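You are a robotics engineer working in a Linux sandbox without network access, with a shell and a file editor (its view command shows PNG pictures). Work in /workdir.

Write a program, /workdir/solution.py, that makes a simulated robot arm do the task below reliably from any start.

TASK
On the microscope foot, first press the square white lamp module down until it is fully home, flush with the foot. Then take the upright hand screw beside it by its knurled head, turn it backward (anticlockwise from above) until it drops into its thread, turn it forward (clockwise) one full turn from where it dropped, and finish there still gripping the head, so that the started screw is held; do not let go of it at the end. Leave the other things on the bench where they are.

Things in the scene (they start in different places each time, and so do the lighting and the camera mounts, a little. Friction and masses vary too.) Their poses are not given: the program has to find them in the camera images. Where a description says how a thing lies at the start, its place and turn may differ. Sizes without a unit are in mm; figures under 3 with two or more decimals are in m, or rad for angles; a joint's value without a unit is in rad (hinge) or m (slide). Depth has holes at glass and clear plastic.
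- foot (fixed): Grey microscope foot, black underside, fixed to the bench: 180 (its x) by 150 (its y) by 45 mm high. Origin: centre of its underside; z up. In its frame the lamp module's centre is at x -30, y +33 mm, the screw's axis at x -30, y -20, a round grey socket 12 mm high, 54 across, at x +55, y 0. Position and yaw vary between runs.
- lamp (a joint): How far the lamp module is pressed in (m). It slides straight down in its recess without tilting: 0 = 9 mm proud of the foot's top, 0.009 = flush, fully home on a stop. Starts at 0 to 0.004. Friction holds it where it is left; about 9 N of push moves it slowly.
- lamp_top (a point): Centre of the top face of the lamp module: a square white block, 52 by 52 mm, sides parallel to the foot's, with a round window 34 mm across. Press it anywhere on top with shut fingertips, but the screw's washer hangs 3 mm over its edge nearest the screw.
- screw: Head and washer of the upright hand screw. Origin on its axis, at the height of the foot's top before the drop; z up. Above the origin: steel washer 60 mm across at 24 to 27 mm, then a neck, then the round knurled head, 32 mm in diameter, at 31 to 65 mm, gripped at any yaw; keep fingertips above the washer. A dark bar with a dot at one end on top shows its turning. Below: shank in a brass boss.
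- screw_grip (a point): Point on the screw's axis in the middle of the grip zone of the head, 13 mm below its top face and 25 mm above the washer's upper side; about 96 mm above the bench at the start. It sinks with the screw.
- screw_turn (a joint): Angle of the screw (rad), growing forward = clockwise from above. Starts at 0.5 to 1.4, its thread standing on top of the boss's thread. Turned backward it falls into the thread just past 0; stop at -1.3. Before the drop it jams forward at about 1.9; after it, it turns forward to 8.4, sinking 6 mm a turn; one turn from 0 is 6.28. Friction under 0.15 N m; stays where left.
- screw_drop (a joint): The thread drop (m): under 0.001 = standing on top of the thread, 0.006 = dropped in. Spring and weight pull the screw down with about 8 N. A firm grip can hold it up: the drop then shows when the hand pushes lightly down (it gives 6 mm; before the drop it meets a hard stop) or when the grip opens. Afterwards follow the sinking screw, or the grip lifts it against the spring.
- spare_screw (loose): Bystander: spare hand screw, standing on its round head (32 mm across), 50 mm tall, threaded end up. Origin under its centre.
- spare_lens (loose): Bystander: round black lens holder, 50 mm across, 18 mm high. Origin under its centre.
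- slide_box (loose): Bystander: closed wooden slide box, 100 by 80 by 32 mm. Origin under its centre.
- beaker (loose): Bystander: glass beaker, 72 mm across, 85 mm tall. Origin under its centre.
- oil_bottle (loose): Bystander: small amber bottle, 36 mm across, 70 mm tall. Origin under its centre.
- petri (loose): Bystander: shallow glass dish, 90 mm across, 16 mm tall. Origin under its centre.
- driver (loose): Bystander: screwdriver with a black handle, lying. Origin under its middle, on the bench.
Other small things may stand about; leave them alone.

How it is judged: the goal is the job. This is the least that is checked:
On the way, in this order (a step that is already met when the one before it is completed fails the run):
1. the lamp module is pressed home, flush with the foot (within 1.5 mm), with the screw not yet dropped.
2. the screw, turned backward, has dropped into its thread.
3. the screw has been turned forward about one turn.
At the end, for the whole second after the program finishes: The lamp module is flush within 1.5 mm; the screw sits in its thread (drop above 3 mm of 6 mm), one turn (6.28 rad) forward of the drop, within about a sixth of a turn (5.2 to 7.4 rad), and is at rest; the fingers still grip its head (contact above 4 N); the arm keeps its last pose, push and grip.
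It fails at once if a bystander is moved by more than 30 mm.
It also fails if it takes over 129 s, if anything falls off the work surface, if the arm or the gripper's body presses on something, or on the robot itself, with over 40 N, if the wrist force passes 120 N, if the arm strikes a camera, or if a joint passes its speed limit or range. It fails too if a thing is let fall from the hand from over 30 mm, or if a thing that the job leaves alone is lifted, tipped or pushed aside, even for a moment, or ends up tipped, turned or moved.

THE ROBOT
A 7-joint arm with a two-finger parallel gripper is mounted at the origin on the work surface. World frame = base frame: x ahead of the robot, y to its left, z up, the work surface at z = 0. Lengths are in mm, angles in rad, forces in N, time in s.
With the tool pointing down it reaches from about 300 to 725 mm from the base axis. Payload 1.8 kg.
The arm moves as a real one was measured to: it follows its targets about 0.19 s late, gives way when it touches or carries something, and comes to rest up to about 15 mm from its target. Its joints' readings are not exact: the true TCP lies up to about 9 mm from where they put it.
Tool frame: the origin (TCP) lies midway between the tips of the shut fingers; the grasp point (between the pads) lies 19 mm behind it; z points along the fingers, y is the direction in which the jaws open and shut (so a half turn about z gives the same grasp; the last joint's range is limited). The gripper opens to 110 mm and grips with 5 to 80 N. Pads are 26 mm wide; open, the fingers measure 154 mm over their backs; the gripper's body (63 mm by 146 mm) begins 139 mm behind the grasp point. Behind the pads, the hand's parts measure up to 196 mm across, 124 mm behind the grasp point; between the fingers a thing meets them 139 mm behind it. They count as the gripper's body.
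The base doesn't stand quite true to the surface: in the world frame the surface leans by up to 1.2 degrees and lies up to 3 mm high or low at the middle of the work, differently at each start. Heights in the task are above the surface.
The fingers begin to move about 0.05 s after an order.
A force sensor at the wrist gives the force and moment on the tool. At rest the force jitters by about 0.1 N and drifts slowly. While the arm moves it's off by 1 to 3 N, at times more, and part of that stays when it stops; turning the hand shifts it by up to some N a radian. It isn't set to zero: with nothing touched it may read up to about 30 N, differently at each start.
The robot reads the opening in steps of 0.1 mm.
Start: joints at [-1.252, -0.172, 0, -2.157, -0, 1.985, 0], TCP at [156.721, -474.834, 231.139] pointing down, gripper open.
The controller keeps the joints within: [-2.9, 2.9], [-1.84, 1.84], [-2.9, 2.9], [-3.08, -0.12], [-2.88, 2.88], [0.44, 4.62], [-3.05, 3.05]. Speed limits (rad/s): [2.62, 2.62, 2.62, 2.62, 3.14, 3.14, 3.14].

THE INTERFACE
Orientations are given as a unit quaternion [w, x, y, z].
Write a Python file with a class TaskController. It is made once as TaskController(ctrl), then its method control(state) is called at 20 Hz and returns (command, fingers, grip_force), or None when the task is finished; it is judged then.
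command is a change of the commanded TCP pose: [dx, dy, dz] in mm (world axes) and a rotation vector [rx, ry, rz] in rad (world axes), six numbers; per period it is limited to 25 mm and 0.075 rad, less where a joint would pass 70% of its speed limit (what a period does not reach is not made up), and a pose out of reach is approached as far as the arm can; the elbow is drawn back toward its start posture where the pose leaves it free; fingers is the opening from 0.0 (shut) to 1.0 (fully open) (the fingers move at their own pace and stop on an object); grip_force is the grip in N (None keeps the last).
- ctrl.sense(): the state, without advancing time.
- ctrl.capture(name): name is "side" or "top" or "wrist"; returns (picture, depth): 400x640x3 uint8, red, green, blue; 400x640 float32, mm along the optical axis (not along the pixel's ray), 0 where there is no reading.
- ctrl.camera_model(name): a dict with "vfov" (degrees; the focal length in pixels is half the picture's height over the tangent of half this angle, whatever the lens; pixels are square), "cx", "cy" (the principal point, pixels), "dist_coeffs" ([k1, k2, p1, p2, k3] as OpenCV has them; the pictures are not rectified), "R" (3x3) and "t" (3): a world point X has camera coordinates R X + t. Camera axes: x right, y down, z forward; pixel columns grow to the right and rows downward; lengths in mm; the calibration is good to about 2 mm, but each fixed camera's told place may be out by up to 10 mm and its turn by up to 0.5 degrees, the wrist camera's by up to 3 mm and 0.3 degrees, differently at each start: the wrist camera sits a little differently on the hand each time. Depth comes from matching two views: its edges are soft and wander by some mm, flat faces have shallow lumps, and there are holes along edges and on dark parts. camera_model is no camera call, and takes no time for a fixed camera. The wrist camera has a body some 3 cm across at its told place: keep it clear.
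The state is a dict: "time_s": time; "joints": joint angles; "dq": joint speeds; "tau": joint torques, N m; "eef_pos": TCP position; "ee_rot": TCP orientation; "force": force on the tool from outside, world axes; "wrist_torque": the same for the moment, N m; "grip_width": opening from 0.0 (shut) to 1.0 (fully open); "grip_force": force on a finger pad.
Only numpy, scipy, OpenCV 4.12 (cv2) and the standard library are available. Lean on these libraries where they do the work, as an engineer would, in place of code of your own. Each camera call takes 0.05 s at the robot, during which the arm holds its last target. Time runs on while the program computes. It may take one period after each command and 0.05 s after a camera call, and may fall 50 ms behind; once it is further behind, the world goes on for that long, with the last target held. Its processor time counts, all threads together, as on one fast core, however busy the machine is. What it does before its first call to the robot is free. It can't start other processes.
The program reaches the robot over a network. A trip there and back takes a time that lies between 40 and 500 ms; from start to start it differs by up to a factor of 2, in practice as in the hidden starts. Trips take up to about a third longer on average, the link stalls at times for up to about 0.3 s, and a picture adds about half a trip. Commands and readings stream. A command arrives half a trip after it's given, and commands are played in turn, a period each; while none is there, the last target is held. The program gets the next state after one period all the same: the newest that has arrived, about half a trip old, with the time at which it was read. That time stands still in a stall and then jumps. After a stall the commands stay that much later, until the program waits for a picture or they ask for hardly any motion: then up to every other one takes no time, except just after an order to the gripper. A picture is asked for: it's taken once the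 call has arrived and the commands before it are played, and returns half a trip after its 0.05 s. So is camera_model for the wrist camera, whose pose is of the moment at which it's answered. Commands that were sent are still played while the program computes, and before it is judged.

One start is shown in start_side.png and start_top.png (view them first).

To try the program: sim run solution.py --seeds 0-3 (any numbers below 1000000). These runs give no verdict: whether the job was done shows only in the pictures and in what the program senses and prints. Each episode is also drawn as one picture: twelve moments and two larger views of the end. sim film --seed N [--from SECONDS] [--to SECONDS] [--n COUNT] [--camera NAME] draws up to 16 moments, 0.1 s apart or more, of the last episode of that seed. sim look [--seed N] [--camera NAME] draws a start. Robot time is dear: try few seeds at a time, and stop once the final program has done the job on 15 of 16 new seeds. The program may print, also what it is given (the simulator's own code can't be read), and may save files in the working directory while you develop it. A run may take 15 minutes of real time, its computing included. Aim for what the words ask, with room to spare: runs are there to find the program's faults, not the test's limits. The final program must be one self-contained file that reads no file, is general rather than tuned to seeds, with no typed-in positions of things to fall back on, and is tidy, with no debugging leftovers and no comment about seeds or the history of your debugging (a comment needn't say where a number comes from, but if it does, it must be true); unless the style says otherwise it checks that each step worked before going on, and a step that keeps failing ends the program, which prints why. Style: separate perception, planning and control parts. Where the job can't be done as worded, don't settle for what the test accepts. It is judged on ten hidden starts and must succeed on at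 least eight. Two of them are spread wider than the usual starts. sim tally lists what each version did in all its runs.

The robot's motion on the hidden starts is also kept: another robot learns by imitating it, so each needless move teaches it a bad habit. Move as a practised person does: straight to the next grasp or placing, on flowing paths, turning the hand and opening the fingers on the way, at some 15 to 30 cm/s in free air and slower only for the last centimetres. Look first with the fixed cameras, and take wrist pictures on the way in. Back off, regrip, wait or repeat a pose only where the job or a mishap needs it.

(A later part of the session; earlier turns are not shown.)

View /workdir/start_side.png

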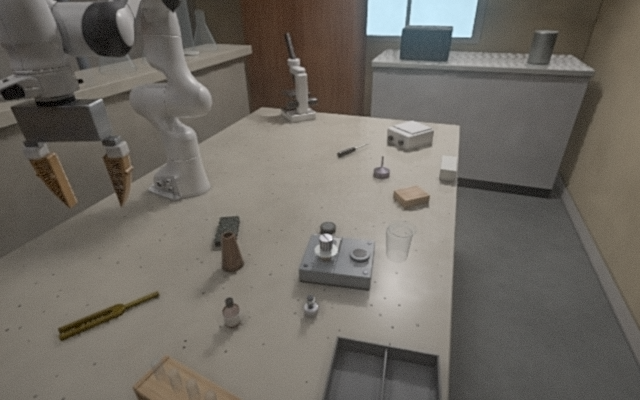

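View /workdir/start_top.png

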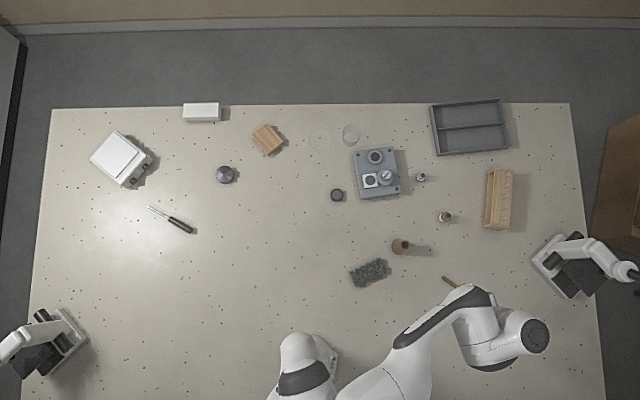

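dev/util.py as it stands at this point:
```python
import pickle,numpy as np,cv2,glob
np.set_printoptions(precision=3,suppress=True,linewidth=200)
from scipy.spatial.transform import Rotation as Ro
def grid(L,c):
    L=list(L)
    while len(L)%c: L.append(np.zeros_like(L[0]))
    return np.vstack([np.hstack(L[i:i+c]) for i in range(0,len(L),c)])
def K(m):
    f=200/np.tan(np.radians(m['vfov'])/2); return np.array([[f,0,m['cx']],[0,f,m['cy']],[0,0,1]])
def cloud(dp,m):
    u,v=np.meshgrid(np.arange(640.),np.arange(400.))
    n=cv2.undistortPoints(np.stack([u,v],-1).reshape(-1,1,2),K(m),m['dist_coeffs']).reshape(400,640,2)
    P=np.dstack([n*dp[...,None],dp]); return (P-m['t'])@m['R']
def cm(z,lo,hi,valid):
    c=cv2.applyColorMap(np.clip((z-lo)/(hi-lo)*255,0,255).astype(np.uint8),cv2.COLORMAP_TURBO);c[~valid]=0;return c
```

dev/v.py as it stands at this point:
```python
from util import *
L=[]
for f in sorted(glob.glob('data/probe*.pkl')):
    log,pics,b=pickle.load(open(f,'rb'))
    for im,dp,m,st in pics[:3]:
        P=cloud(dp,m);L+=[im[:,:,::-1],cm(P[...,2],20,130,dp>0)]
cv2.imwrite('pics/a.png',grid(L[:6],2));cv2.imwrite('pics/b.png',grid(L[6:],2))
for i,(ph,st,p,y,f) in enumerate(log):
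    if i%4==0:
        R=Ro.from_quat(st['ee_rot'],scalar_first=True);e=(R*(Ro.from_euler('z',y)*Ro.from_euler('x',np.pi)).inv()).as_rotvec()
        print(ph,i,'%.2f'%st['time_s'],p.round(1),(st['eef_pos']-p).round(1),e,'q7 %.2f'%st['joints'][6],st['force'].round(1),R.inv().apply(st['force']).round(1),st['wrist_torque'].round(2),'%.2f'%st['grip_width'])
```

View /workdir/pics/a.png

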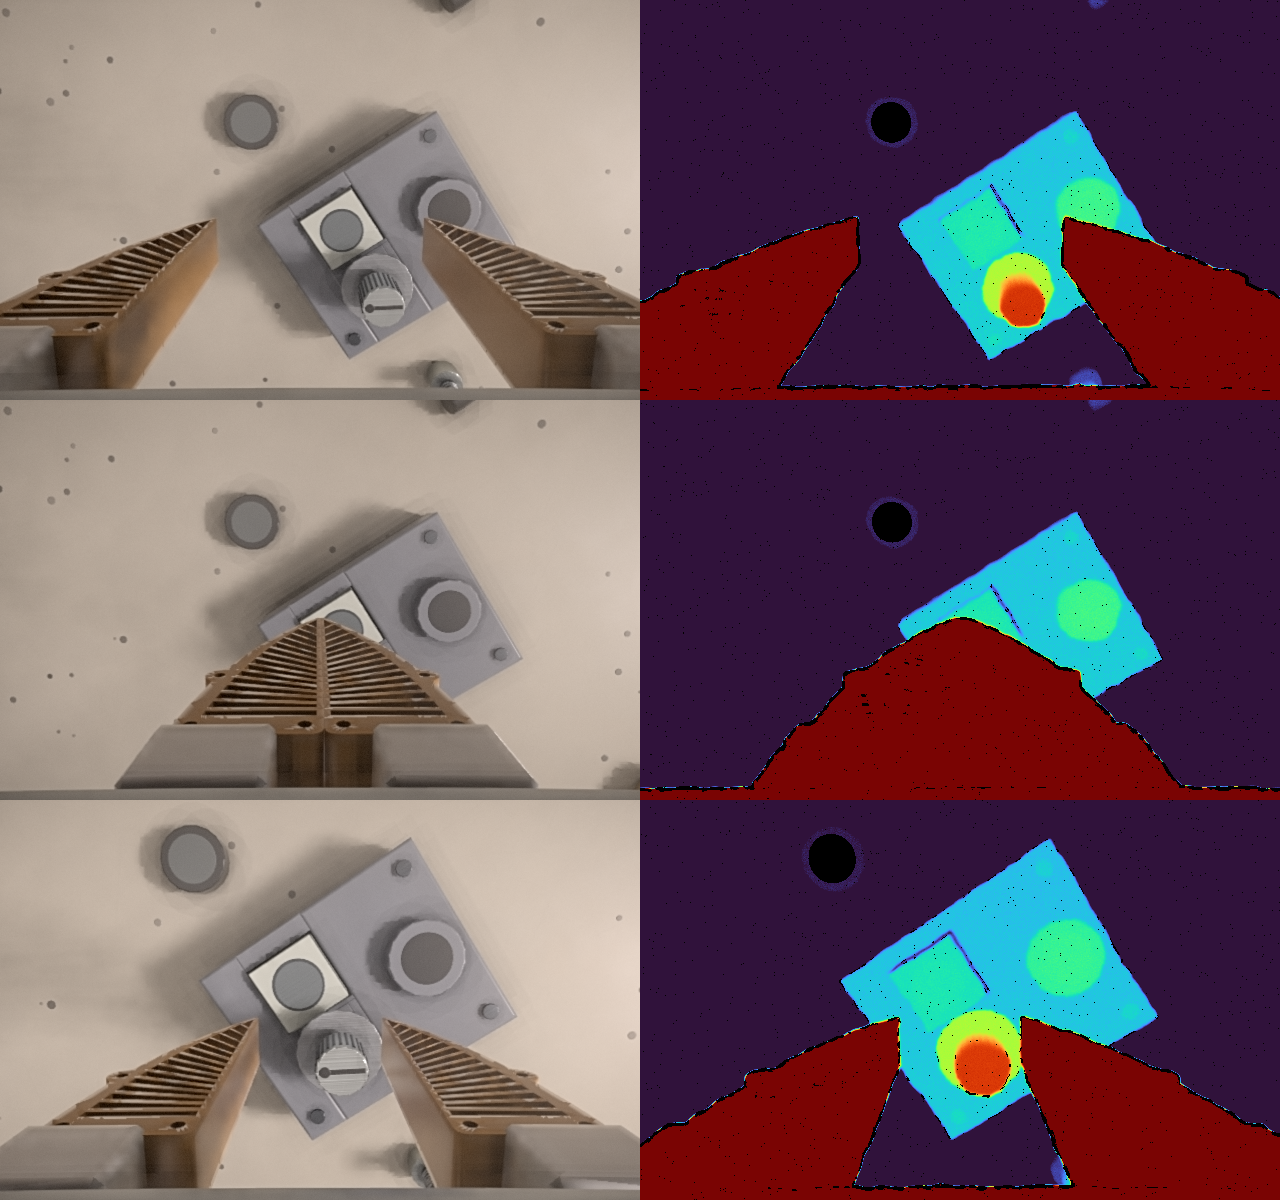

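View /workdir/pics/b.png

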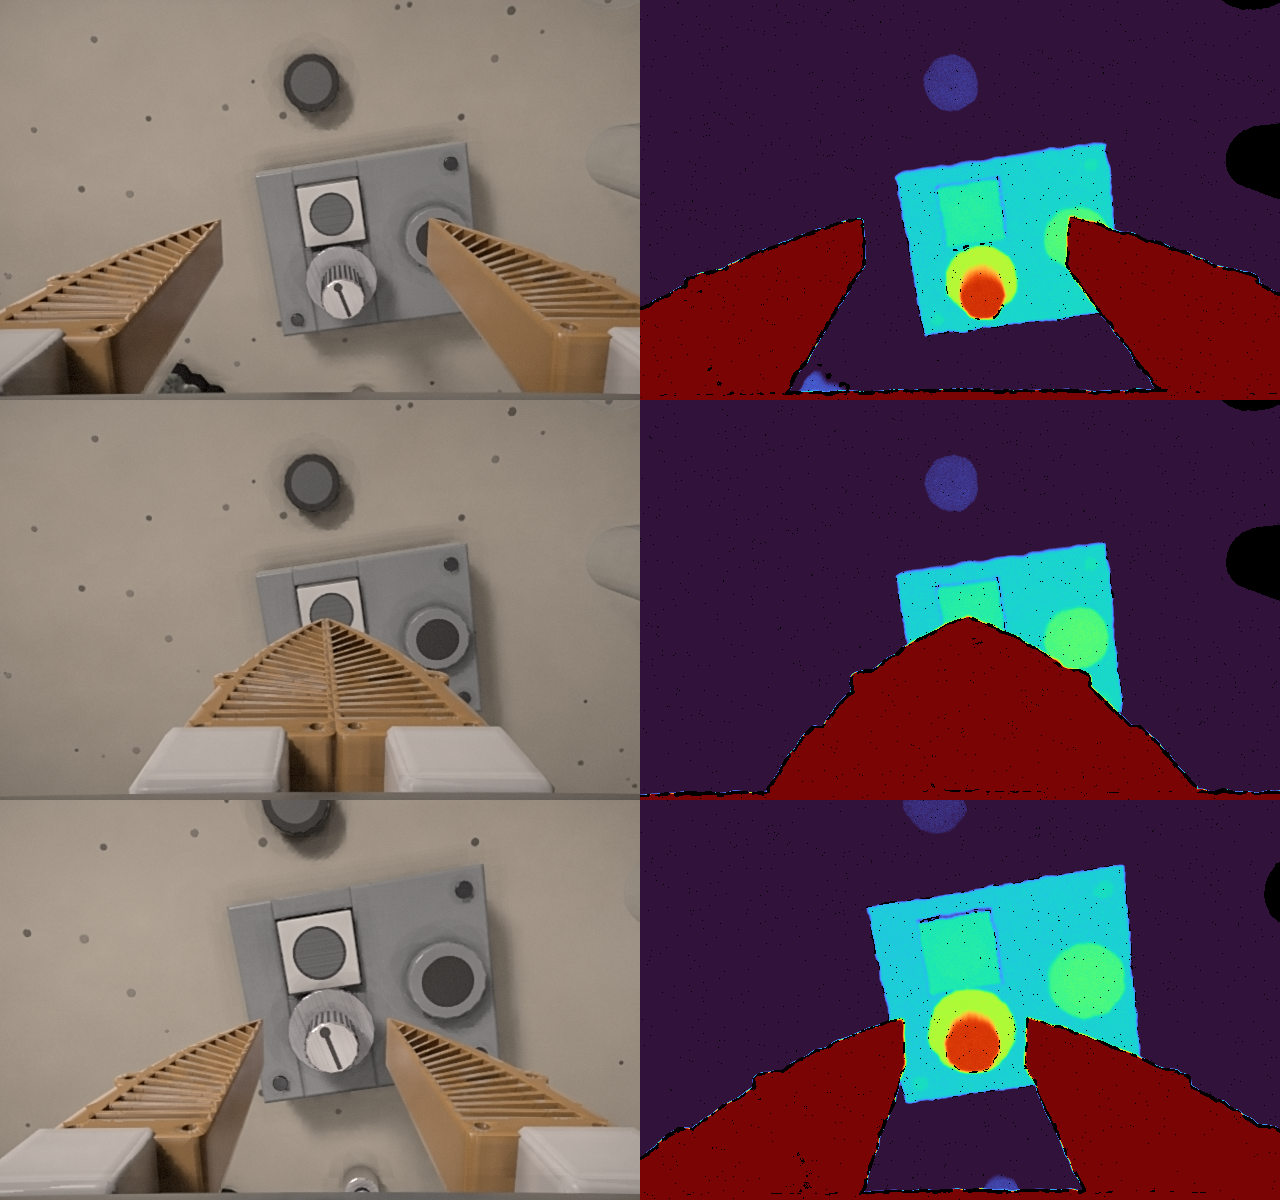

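```bash
cd /workdir; cat > dev/kin.py <<'E'
from util import *
DH=[(0,333,0),(0,0,-np.pi/2),(0,316,np.pi/2),(82.5,0,np.pi/2),(-82.5,384,-np.pi/2),(0,0,np.pi/2),(88,0,np.pi/2)]
def fk(q,L=107+210):
    T=np.eye(4);A=[]
    for (a,d,al),t in zip(DH,q):
        ca,sa,c,s=np.cos(al),np.sin(al),np.cos(t),np.sin(t)
        T=T@np.array([[c,-s,0,a],[s*ca,c*ca,-sa,-d*sa],[s*sa,c*sa,ca,d*ca],[0,0,0,1]]);A.append((T[:3,2],T[:3,3]))
    p=T[:3,3]+L*T[:3,2]
    J=np.array([np.r_[np.cross(z,p-o),z] for z,o in A]).T
    return p,T[:3,:3],J
E
cat > dev/v.py <<'E'
from kin import *
for f in sorted(glob.glob('data/probe*.pkl')):
    log,pics,b=pickle.load(open(f,'rb'))
    for i in (0,90,300):
        st=log[i][1];p,R,J=fk(st['joints'],0);Rt=Ro.from_quat(st['ee_rot'],scalar_first=True).as_matrix()
        print(R.T@(st['eef_pos']-p),Ro.from_matrix(R.T@Rt).as_rotvec())
    L=(R.T@(st['eef_pos']-p))[2]
    for i in list(range(0,200,8))+list(range(380,len(log),10)):
        ph,st,pc,y,_=log[i]
        p,R,J=fk(st['joints'],L)
        e=np.r_[pc-st['eef_pos'],((Ro.from_euler('z',y)*Ro.from_euler('x',np.pi))*Ro.from_quat(st['ee_rot'],scalar_first=True).inv()).as_rotvec()]
        print(ph,i,st['joints'],(np.linalg.pinv(J)@e*1e3).round(1),st['tau'].round(1))
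    for im,dp,m,st in pics:
        Rt=Ro.from_quat(st['ee_rot'],scalar_first=True).as_matrix();print(Rt.T@(-m['R'].T@m['t']-st['eef_pos']),Ro.from_matrix(Rt.T@m['R'].T).as_rotvec())
E
python3 dev/v.py
```

```text
[  0.   -0.  348.3] [ 0. -0. -0.]
[  0.   -0.  348.3] [ 0.  0. -0.]
[  0.   -0.  348.3] [0. 0. 0.]
go 0 [-1.252 -0.173  0.    -2.156  0.     1.985 -0.   ] [ 0.4  0.8  0.2  1.3  0.1 -2.5 -1.1] [  0.4 -26.6   0.4  24.9   0.8   2.6   0. ]
go 8 [-1.252 -0.173  0.    -2.156 -0.     1.985  0.   ] [ 28.7 -84.2  15.9 -94.7   3.1   8.4 -94.2] [  0.4 -26.6   0.3  24.9   0.8   2.6  -0. ]
go 16 [-1.243 -0.177  0.007 -2.164  0.     1.985 -0.023] [  87.  -272.2   46.5 -303.    12.4   32.2 -283.1] [  1.5 -28.8   1.2  23.4   0.9   2.2  -0.4]
go 24 [-1.18  -0.289  0.035 -2.286 -0.     1.985 -0.164] [ 170.9 -405.9   64.5 -413.7   44.6   20.5 -404. ] [  1.4 -24.4   0.6  23.6   1.6   2.1  -0.4]
go 32 [-1.04  -0.489  0.078 -2.473  0.024  1.976 -0.368] [ 300.  -432.6   85.6 -370.8   90.8  -50.7 -421.7] [  1.4 -16.8  -0.4  23.8   1.7   1.6  -0.4]
go 40 [-0.824 -0.675  0.14  -2.616  0.078  1.935 -0.549] [ 436.4 -323.7  143.8 -233.6  146.4  -75.4 -369.4] [ 1.3 -9.8 -1.9 24.   1.7  1.7 -0.4]
go 48 [-0.469 -0.77   0.243 -2.684  0.164  1.923 -0.72 ] [ 397.7   56.3  182.    27.6  140.    41.6 -269.1] [ 0.7 -5.4 -3.9 24.5  1.6  2.9 -0.4]
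go 56 [-0.22  -0.711  0.316 -2.652  0.197  1.97  -0.84 ] [ 288.8  323.9  181.9  202.4   74.1  128.  -273.6] [ 0.3 -5.5 -4.9 25.6  1.6  3.4 -0.4]
go 64 [ 0.003 -0.443  0.381 -2.468  0.181  2.06  -1.021] [  90.6  305.4  105.4  235.2  -63.3   62.2 -194.8] [  0.5 -14.5  -4.1  25.1  -0.2   3.4  -0.4]
go 72 [ 0.125 -0.215  0.395 -2.281  0.101  2.081 -1.146] [ 23.1 129.4  34.5 115.5 -54.8   8.2 -77.3] [  0.5 -22.3  -2.5  25.   -0.2   3.3  -0.3]
go 80 [ 0.196 -0.098  0.38  -2.176  0.055  2.081 -1.203] [  0.2  15.8   1.6  17.1 -20.1   1.1 -17.4] [  0.3 -26.7  -2.2  25.   -0.2   3.   -0.3]
go 88 [ 0.246 -0.087  0.329 -2.167  0.047  2.081 -1.209] [  1.    6.    2.4   7.8 -16.8   1.2  -7.6] [  0.9 -27.   -1.3  25.2  -0.1   2.9  -0.3]
go 96 [ 0.29  -0.087  0.287 -2.167  0.043  2.081 -1.209] [  0.7   7.1   2.3   7.8 -17.2   1.3  -4.5] [  0.8 -27.2  -1.3  25.1  -0.1   2.9  -0.3]
shut 104 [ 0.358 -0.086  0.22  -2.167  0.038  2.081 -1.209] [  0.6   7.3   2.6   7.7 -17.9   1.5   0.1] [  0.8 -27.8  -1.1  25.1  -0.1   2.9  -0.2]
shut 112 [ 0.364 -0.086  0.214 -2.167  0.037  2.081 -1.209] [  0.7   7.3   2.7   7.7 -17.9   1.5   0.6] [  0.9 -27.9  -1.1  25.1  -0.1   2.9  -0.1]
shut 120 [ 0.39  -0.085  0.188 -2.167  0.035  2.081 -1.209] [  0.8   7.3   2.9   7.7 -18.2   1.5   2.3] [  0.8 -28.1  -1.   25.1  -0.1   2.9  -0.1]
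shut 128 [ 0.412 -0.085  0.167 -2.167  0.033  2.081 -1.209] [  0.8   7.3   3.    7.7 -18.4   1.6   3.8] [  0.8 -28.2  -0.9  25.1  -0.1   2.9  -0.1]
shut 136 [ 0.434 -0.085  0.145 -2.167  0.032  2.081 -1.209] [  0.8   7.3   3.1   7.7 -18.6   1.6   5.2] [  0.8 -28.3  -0.9  25.1  -0.1   2.9  -0. ]
over 144 [ 0.467 -0.084  0.112 -2.167  0.029  2.081 -1.209] [ -6.9  20.7  -5.4   0.  -21.1  22.3  -8.2] [  0.8 -28.5  -0.8  25.1  -0.1   2.9   0. ]
over 152 [ 0.469 -0.083  0.108 -2.167  0.028  2.081 -1.209] [-33.5  67.8 -35.3 -26.8 -28.1  96.5 -64. ] [  0.2 -27.8  -1.4  24.4  -0.2   3.2  -0.2]
over 160 [ 0.47  -0.043  0.069 -2.167  0.019  2.118 -1.233] [-29.   61.9 -30.4 -27.1 -21.9  94.2 -67.3] [ -0.6 -29.2  -0.8  22.9  -0.2   3.3  -0.3]
over 168 [ 0.459  0.021  0.028 -2.172  0.016  2.182 -1.282] [ -3.8   4.8  -3.9 -13.4 -16.6  29.6 -17.3] [  0.1 -32.7   0.3  23.4  -0.2   3.3  -0.3]
over 176 [ 0.457  0.032  0.023 -2.172  0.016  2.191 -1.291] [  0.1  -6.4  -0.3 -13.3 -16.5  20.5  -8.9] [  0.  -32.6  -0.1  23.4  -0.2   3.3  -0.3]
over 184 [ 0.457  0.032  0.023 -2.172  0.016  2.191 -1.291] [  0.1  -6.4  -0.3 -13.3 -16.5  20.5  -8.8] [  0.1 -32.6  -0.2  23.4  -0.2   3.3  -0.3]
back 192 [ 0.457  0.032  0.023 -2.172  0.016  2.191 -1.291] [ -0.2  -6.2   0.4 -12.9 -16.8  20.2 -42.9] [  0.4 -32.6  -0.4  23.4  -0.2   3.3  -0.4]
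fwd 380 [ 0.492  0.032 -0.017 -2.172  0.016  2.192  2.678] [  2.7  -6.6   1.5 -13.5 -15.   19.9  21. ] [  0.4 -32.5  -0.   23.2   0.2   3.1   0.4]
small 390 [ 0.492  0.032 -0.017 -2.172  0.016  2.192  2.679] [  1.3   0.9   0.2  -4.1 -14.9  17.9  18. ] [  0.3 -32.5   0.1  23.2   0.1   3.2   0.3]
small 400 [ 0.492  0.032 -0.017 -2.172  0.016  2.192  2.679] [  1.4   0.9   0.2  -4.1 -14.9  17.8  18.1] [ -0.2 -32.2  -0.1  23.7   0.1   3.2   0.3]
small 410 [ 0.492  0.032 -0.017 -2.172  0.016  2.192  2.679] [  3.9   4.8   2.6   0.8 -14.9  16.9  23. ] [ -0.3 -32.2   0.   23.7   0.1   3.2   0.3]
small 420 [ 0.492  0.032 -0.017 -2.172  0.016  2.192  2.68 ] [  3.8   4.8   2.5   0.8 -14.9  16.9  22. ] [  0.3 -32.1   0.8  24.    0.2   3.2   0.3]
small 430 [ 0.492  0.032 -0.016 -2.172  0.016  2.192  2.68 ] [  3.6   1.    2.3   4.4 -15.    9.5  21.9] [  0.2 -32.1   0.8  24.    0.1   3.2   0.4]
small 440 [ 0.492  0.032 -0.016 -2.171  0.016  2.192  2.68 ] [  3.4   1.    2.1   3.5 -15.1   9.5  21.7] [  0.1 -32.7   0.8  24.4   0.2   3.1   0.3]
small 450 [ 0.492  0.032 -0.015 -2.171  0.016  2.192  2.68 ] [  5.9 -14.    4.5 -15.7 -15.3  13.5  26.8] [  0.1 -32.8   0.8  24.5   0.2   3.1   0.4]
small 460 [ 0.492  0.032 -0.01  -2.171  0.016  2.192  2.685] [  3.3 -14.    2.1 -15.6 -15.5  13.4  21.8] [  0.1 -33.3   0.6  23.4   0.1   3.    0.3]
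small 470 [ 0.492  0.032 -0.01  -2.171  0.016  2.192  2.686] [ -1.8 -21.8  -2.8 -25.4 -15.5  15.3  11.7] [  0.1 -33.3   0.7  23.4   0.1   3.    0.4]
small 480 [ 0.488  0.032 -0.01  -2.171  0.016  2.192  2.686] [  0.  -21.8  -1.  -25.4 -15.5  15.3  11.8] [ -0.5 -33.6  -0.1  22.9   0.1   2.9   0.2]
small 490 [ 0.488  0.032 -0.01  -2.171  0.016  2.192  2.686] [  0.3 -14.2  -0.7 -32.6 -15.2  30.1  11.4] [ -0.6 -33.6  -0.1  22.9   0.    2.9   0.2]
small 500 [ 0.488  0.032 -0.01  -2.179  0.016  2.192  2.686] [  0.3 -14.1  -0.7 -24.1 -15.2  29.8  11.5] [ -0.6 -32.9  -0.   22.9   0.1   3.4   0.2]
[  64.037   -4.705 -221.223] [-0.155 -0.157  1.564]
[  63.987   -4.677 -221.24 ] [-0.156 -0.157  1.564]
[  63.893   -4.622 -221.253] [-0.156 -0.157  1.564]
[  63.934   -4.648 -221.236] [-0.156 -0.157  1.564]
[  63.934   -4.641 -221.245] [-0.156 -0.157  1.564]
[ -0.   -0.  348.3] [ 0.  0. -0.]
[  0.   -0.  348.3] [ 0.  0. -0.]
[  0.   -0.  348.3] [ 0.  0. -0.]
go 0 [-1.252 -0.173  0.    -2.156 -0.     1.985  0.   ] [ 0.3  1.5  0.2  2.   0.1 -2.5 -0.7] [ -0.1 -26.5  -0.3  25.    0.8   2.6   0. ]
go 8 [-1.252 -0.173  0.    -2.156 -0.     1.985  0.   ] [ 25.2 -33.9  16.6 -40.7   3.2   4.8 -64.2] [ -0.1 -26.5  -0.3  25.    0.8   2.6  -0. ]
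go 16 [-1.248 -0.173  0.005 -2.156 -0.     1.985 -0.004] [  78.3 -113.6   50.3 -137.2   11.1   21.7 -205.9] [  0.5 -27.    0.2  24.    0.8   2.4  -0.4]
go 24 [-1.208 -0.192  0.03  -2.186  0.     1.985 -0.086] [ 130.7 -183.    79.4 -214.2   27.9   40.4 -318.2] [  0.8 -27.6   0.2  23.8   1.2   2.6  -0.4]
go 32 [-1.132 -0.253  0.066 -2.255  0.002  1.985 -0.216] [ 191.7 -184.2  101.2 -215.8   54.7   50.2 -393.4] [  0.7 -24.7  -0.3  23.7   1.6   3.   -0.4]
go 40 [-0.989 -0.32   0.12  -2.333  0.026  1.993 -0.424] [ 217.8  -92.4  106.  -119.1   62.5   52.3 -371.6] [  0.6 -22.   -1.1  23.7   1.6   3.2  -0.4]
go 48 [-0.842 -0.335  0.167 -2.362  0.046  2.012 -0.606] [ 218.9    8.   111.1  -22.8   53.6   53.8 -357.5] [  0.5 -20.7  -1.6  23.8   1.6   3.2  -0.4]
go 56 [-0.714 -0.328  0.203 -2.365  0.054  2.035 -0.763] [ 199.6  111.   109.7   69.7   34.7   52.8 -338.6] [  1.1 -19.1  -1.3  24.9   1.6   3.2  -0.4]
go 64 [-0.567 -0.253  0.241 -2.315  0.054  2.066 -0.95 ] [ 112.5  147.9   74.6  125.2   -4.1   27.  -238.7] [  0.1 -22.   -2.1  25.2   0.8   3.3  -0.4]
go 72 [-0.463 -0.155  0.257 -2.228  0.054  2.073 -1.099] [  37.3   87.    32.6   80.4  -28.5   10.2 -107.2] [  0.  -25.6  -1.4  25.1  -0.2   3.3  -0.4]
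go 80 [-0.403 -0.089  0.257 -2.166  0.04   2.073 -1.178] [  3.3  24.6   4.   23.8 -21.1   6.8 -27.5] [ -0.1 -28.1  -2.2  25.   -0.2   3.2  -0.3]
go 88 [-0.371 -0.073  0.234 -2.151  0.034  2.073 -1.193] [ -1.    8.5  -0.1   8.8 -17.3   6.7 -11.1] [  0.4 -28.6  -1.5  25.1  -0.2   3.1  -0.4]
go 96 [-0.344 -0.073  0.207 -2.151  0.032  2.073 -1.194] [ -0.5   8.9   0.5   8.6 -17.2   6.7  -8.6] [  0.3 -28.7  -1.5  25.1  -0.2   3.1  -0.3]
shut 104 [-0.286 -0.072  0.149 -2.151  0.028  2.073 -1.194] [ -0.7   9.    0.5   8.6 -17.6   6.8  -5.5] [  0.3 -29.1  -1.4  25.   -0.2   3.1  -0.3]
shut 112 [-0.285 -0.072  0.148 -2.151  0.028  2.073 -1.194] [ -0.7   9.    0.6   8.6 -17.6   6.8  -5.4] [  0.3 -29.1  -1.4  25.   -0.2   3.1  -0.3]
shut 120 [-0.269 -0.072  0.133 -2.151  0.027  2.073 -1.194] [ -0.6   9.1   0.7   8.6 -17.7   6.8  -4.6] [  0.3 -29.2  -1.3  25.1  -0.2   3.1  -0.2]
shut 128 [-0.254 -0.072  0.118 -2.151  0.026  2.073 -1.194] [ -0.6   9.    0.7   8.6 -17.8   6.8  -3.8] [  0.3 -29.3  -1.3  25.   -0.2   3.1  -0.2]
shut 136 [-0.24  -0.072  0.104 -2.151  0.025  2.073 -1.194] [ -0.6   9.    0.8   8.6 -17.8   6.8  -3.1] [  0.3 -29.4  -1.3  25.   -0.2   3.1  -0.2]
over 144 [-0.215 -0.071  0.079 -2.151  0.024  2.073 -1.194] [ -8.2   8.8  -7.8 -14.5 -18.5  29.5 -18.1] [  0.3 -29.5  -1.2  25.   -0.2   3.1  -0.2]
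over 152 [-0.215 -0.071  0.079 -2.151  0.024  2.073 -1.194] [-35.3   8.3 -38.8 -97.3 -20.3 110.8 -77.1] [  0.1 -29.3  -1.4  24.8  -0.2   3.1  -0.2]
over 160 [-0.214 -0.058  0.049 -2.168  0.019  2.102 -1.215] [ -36.2    3.3  -39.5 -113.1  -18.3  123.1  -84.8] [ -1.2 -29.3  -1.5  22.5  -0.2   3.2  -0.4]
over 168 [-0.226 -0.04   0.008 -2.23   0.017  2.178 -1.269] [-11.5  -2.9 -11.9 -39.  -16.8  48.  -31.5] [ -0.9 -30.4  -0.7  23.1  -0.2   3.3  -0.3]
over 176 [-0.236 -0.034 -0.003 -2.252  0.016  2.203 -1.289] [ -2.1  -7.5  -1.7 -16.7 -16.6  23.5 -10.9] [ -0.7 -30.4  -0.6  22.7  -0.2   3.3  -0.4]
over 184 [-0.236 -0.034 -0.003 -2.252  0.016  2.203 -1.289] [ -2.1  -7.5  -1.7 -16.7 -16.6  23.1 -10.7] [ -0.7 -30.4  -0.6  22.7  -0.2   3.3  -0.4]
back 192 [-0.236 -0.034 -0.003 -2.252  0.016  2.203 -1.289] [ -1.5  -7.3  -2.2 -16.4 -16.9  22.8 -45. ] [ -0.7 -30.4  -0.5  22.7  -0.2   3.3  -0.4]
fwd 380 [-0.273 -0.034  0.031 -2.252  0.016  2.205  2.675] [ -1.   -7.6   0.3 -17.  -14.2  22.3  23.6] [ -0.8 -30.2  -0.4  22.6   0.1   3.1   0.3]
small 390 [-0.273 -0.034  0.031 -2.252  0.016  2.205  2.681] [ -0.3   0.7   0.9  -7.  -14.6  20.6  19.1] [ -0.4 -30.2  -0.9  22.6   0.1   3.1   0.4]
small 400 [-0.273 -0.034  0.031 -2.252  0.016  2.205  2.681] [ -0.3   0.7   1.   -7.  -14.6  20.6  18.7] [ -0.1 -29.9  -0.8  23.1   0.1   3.2   0.3]
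small 410 [-0.273 -0.034  0.031 -2.252  0.016  2.205  2.682] [  2.5  -1.7   3.8  -9.4 -14.3  21.1  23.9] [  0.  -29.9  -1.   23.2   0.1   3.2   0.4]
small 420 [-0.272 -0.034  0.031 -2.252  0.016  2.205  2.684] [  1.8  -1.7   3.1  -9.4 -14.4  21.   21.9] [  0.4 -30.   -0.8  23.    0.1   3.2   0.3]
small 430 [-0.267 -0.034  0.031 -2.252  0.016  2.205  2.687] [ -0.   -5.6   1.2  -5.7 -14.4  13.4  18.5] [  0.3 -30.   -1.1  23.    0.1   3.2   0.3]
small 440 [-0.264 -0.034  0.027 -2.252  0.016  2.205  2.687] [  0.   -5.6   1.2  -5.7 -14.6  13.3  18.6] [  0.2 -30.8  -1.1  23.6   0.1   3.1   0.3]
small 450 [-0.262 -0.034  0.025 -2.252  0.016  2.205  2.687] [ -1.3 -22.2  -0.2 -25.6 -14.3  16.7  15.6] [  0.3 -30.8  -1.1  23.6   0.1   3.1   0.3]
small 460 [-0.261 -0.034  0.022 -2.252  0.016  2.205  2.687] [ -0.3 -22.2   0.8 -25.5 -14.5  16.6  15.7] [  0.3 -31.4  -1.   22.5   0.1   2.9   0.3]
small 470 [-0.259 -0.034  0.02  -2.252  0.016  2.205  2.687] [ -5.6 -18.1  -4.8 -20.4 -15.1  15.7   4.9] [  0.2 -31.4  -1.1  22.6   0.1   2.9   0.3]
small 480 [-0.259 -0.034  0.011 -2.252  0.016  2.205  2.687] [ -1.  -18.   -0.2 -20.3 -15.4  15.7   5.1] [  0.1 -31.3  -0.8  22.8  -0.1   3.   -0. ]
small 490 [-0.259 -0.034  0.01  -2.252  0.016  2.205  2.687] [ -0.6 -10.    0.2 -27.6 -15.4  31.    4.9] [  0.  -31.3  -0.9  22.8  -0.    3.    0. ]
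small 500 [-0.259 -0.034  0.01  -2.255  0.016  2.205  2.687] [ -0.7 -10.    0.2 -24.6 -15.4  30.9   4.9] [  0.  -30.3  -0.9  22.5  -0.    3.4   0. ]
[  63.971   -4.659 -221.232] [-0.156 -0.157  1.564]
[  63.958   -4.654 -221.242] [-0.156 -0.157  1.564]
[  63.949   -4.645 -221.245] [-0.156 -0.157  1.564]
[  63.937   -4.639 -221.237] [-0.156 -0.157  1.564]
[  63.935   -4.639 -221.253] [-0.156 -0.157  1.564]
```

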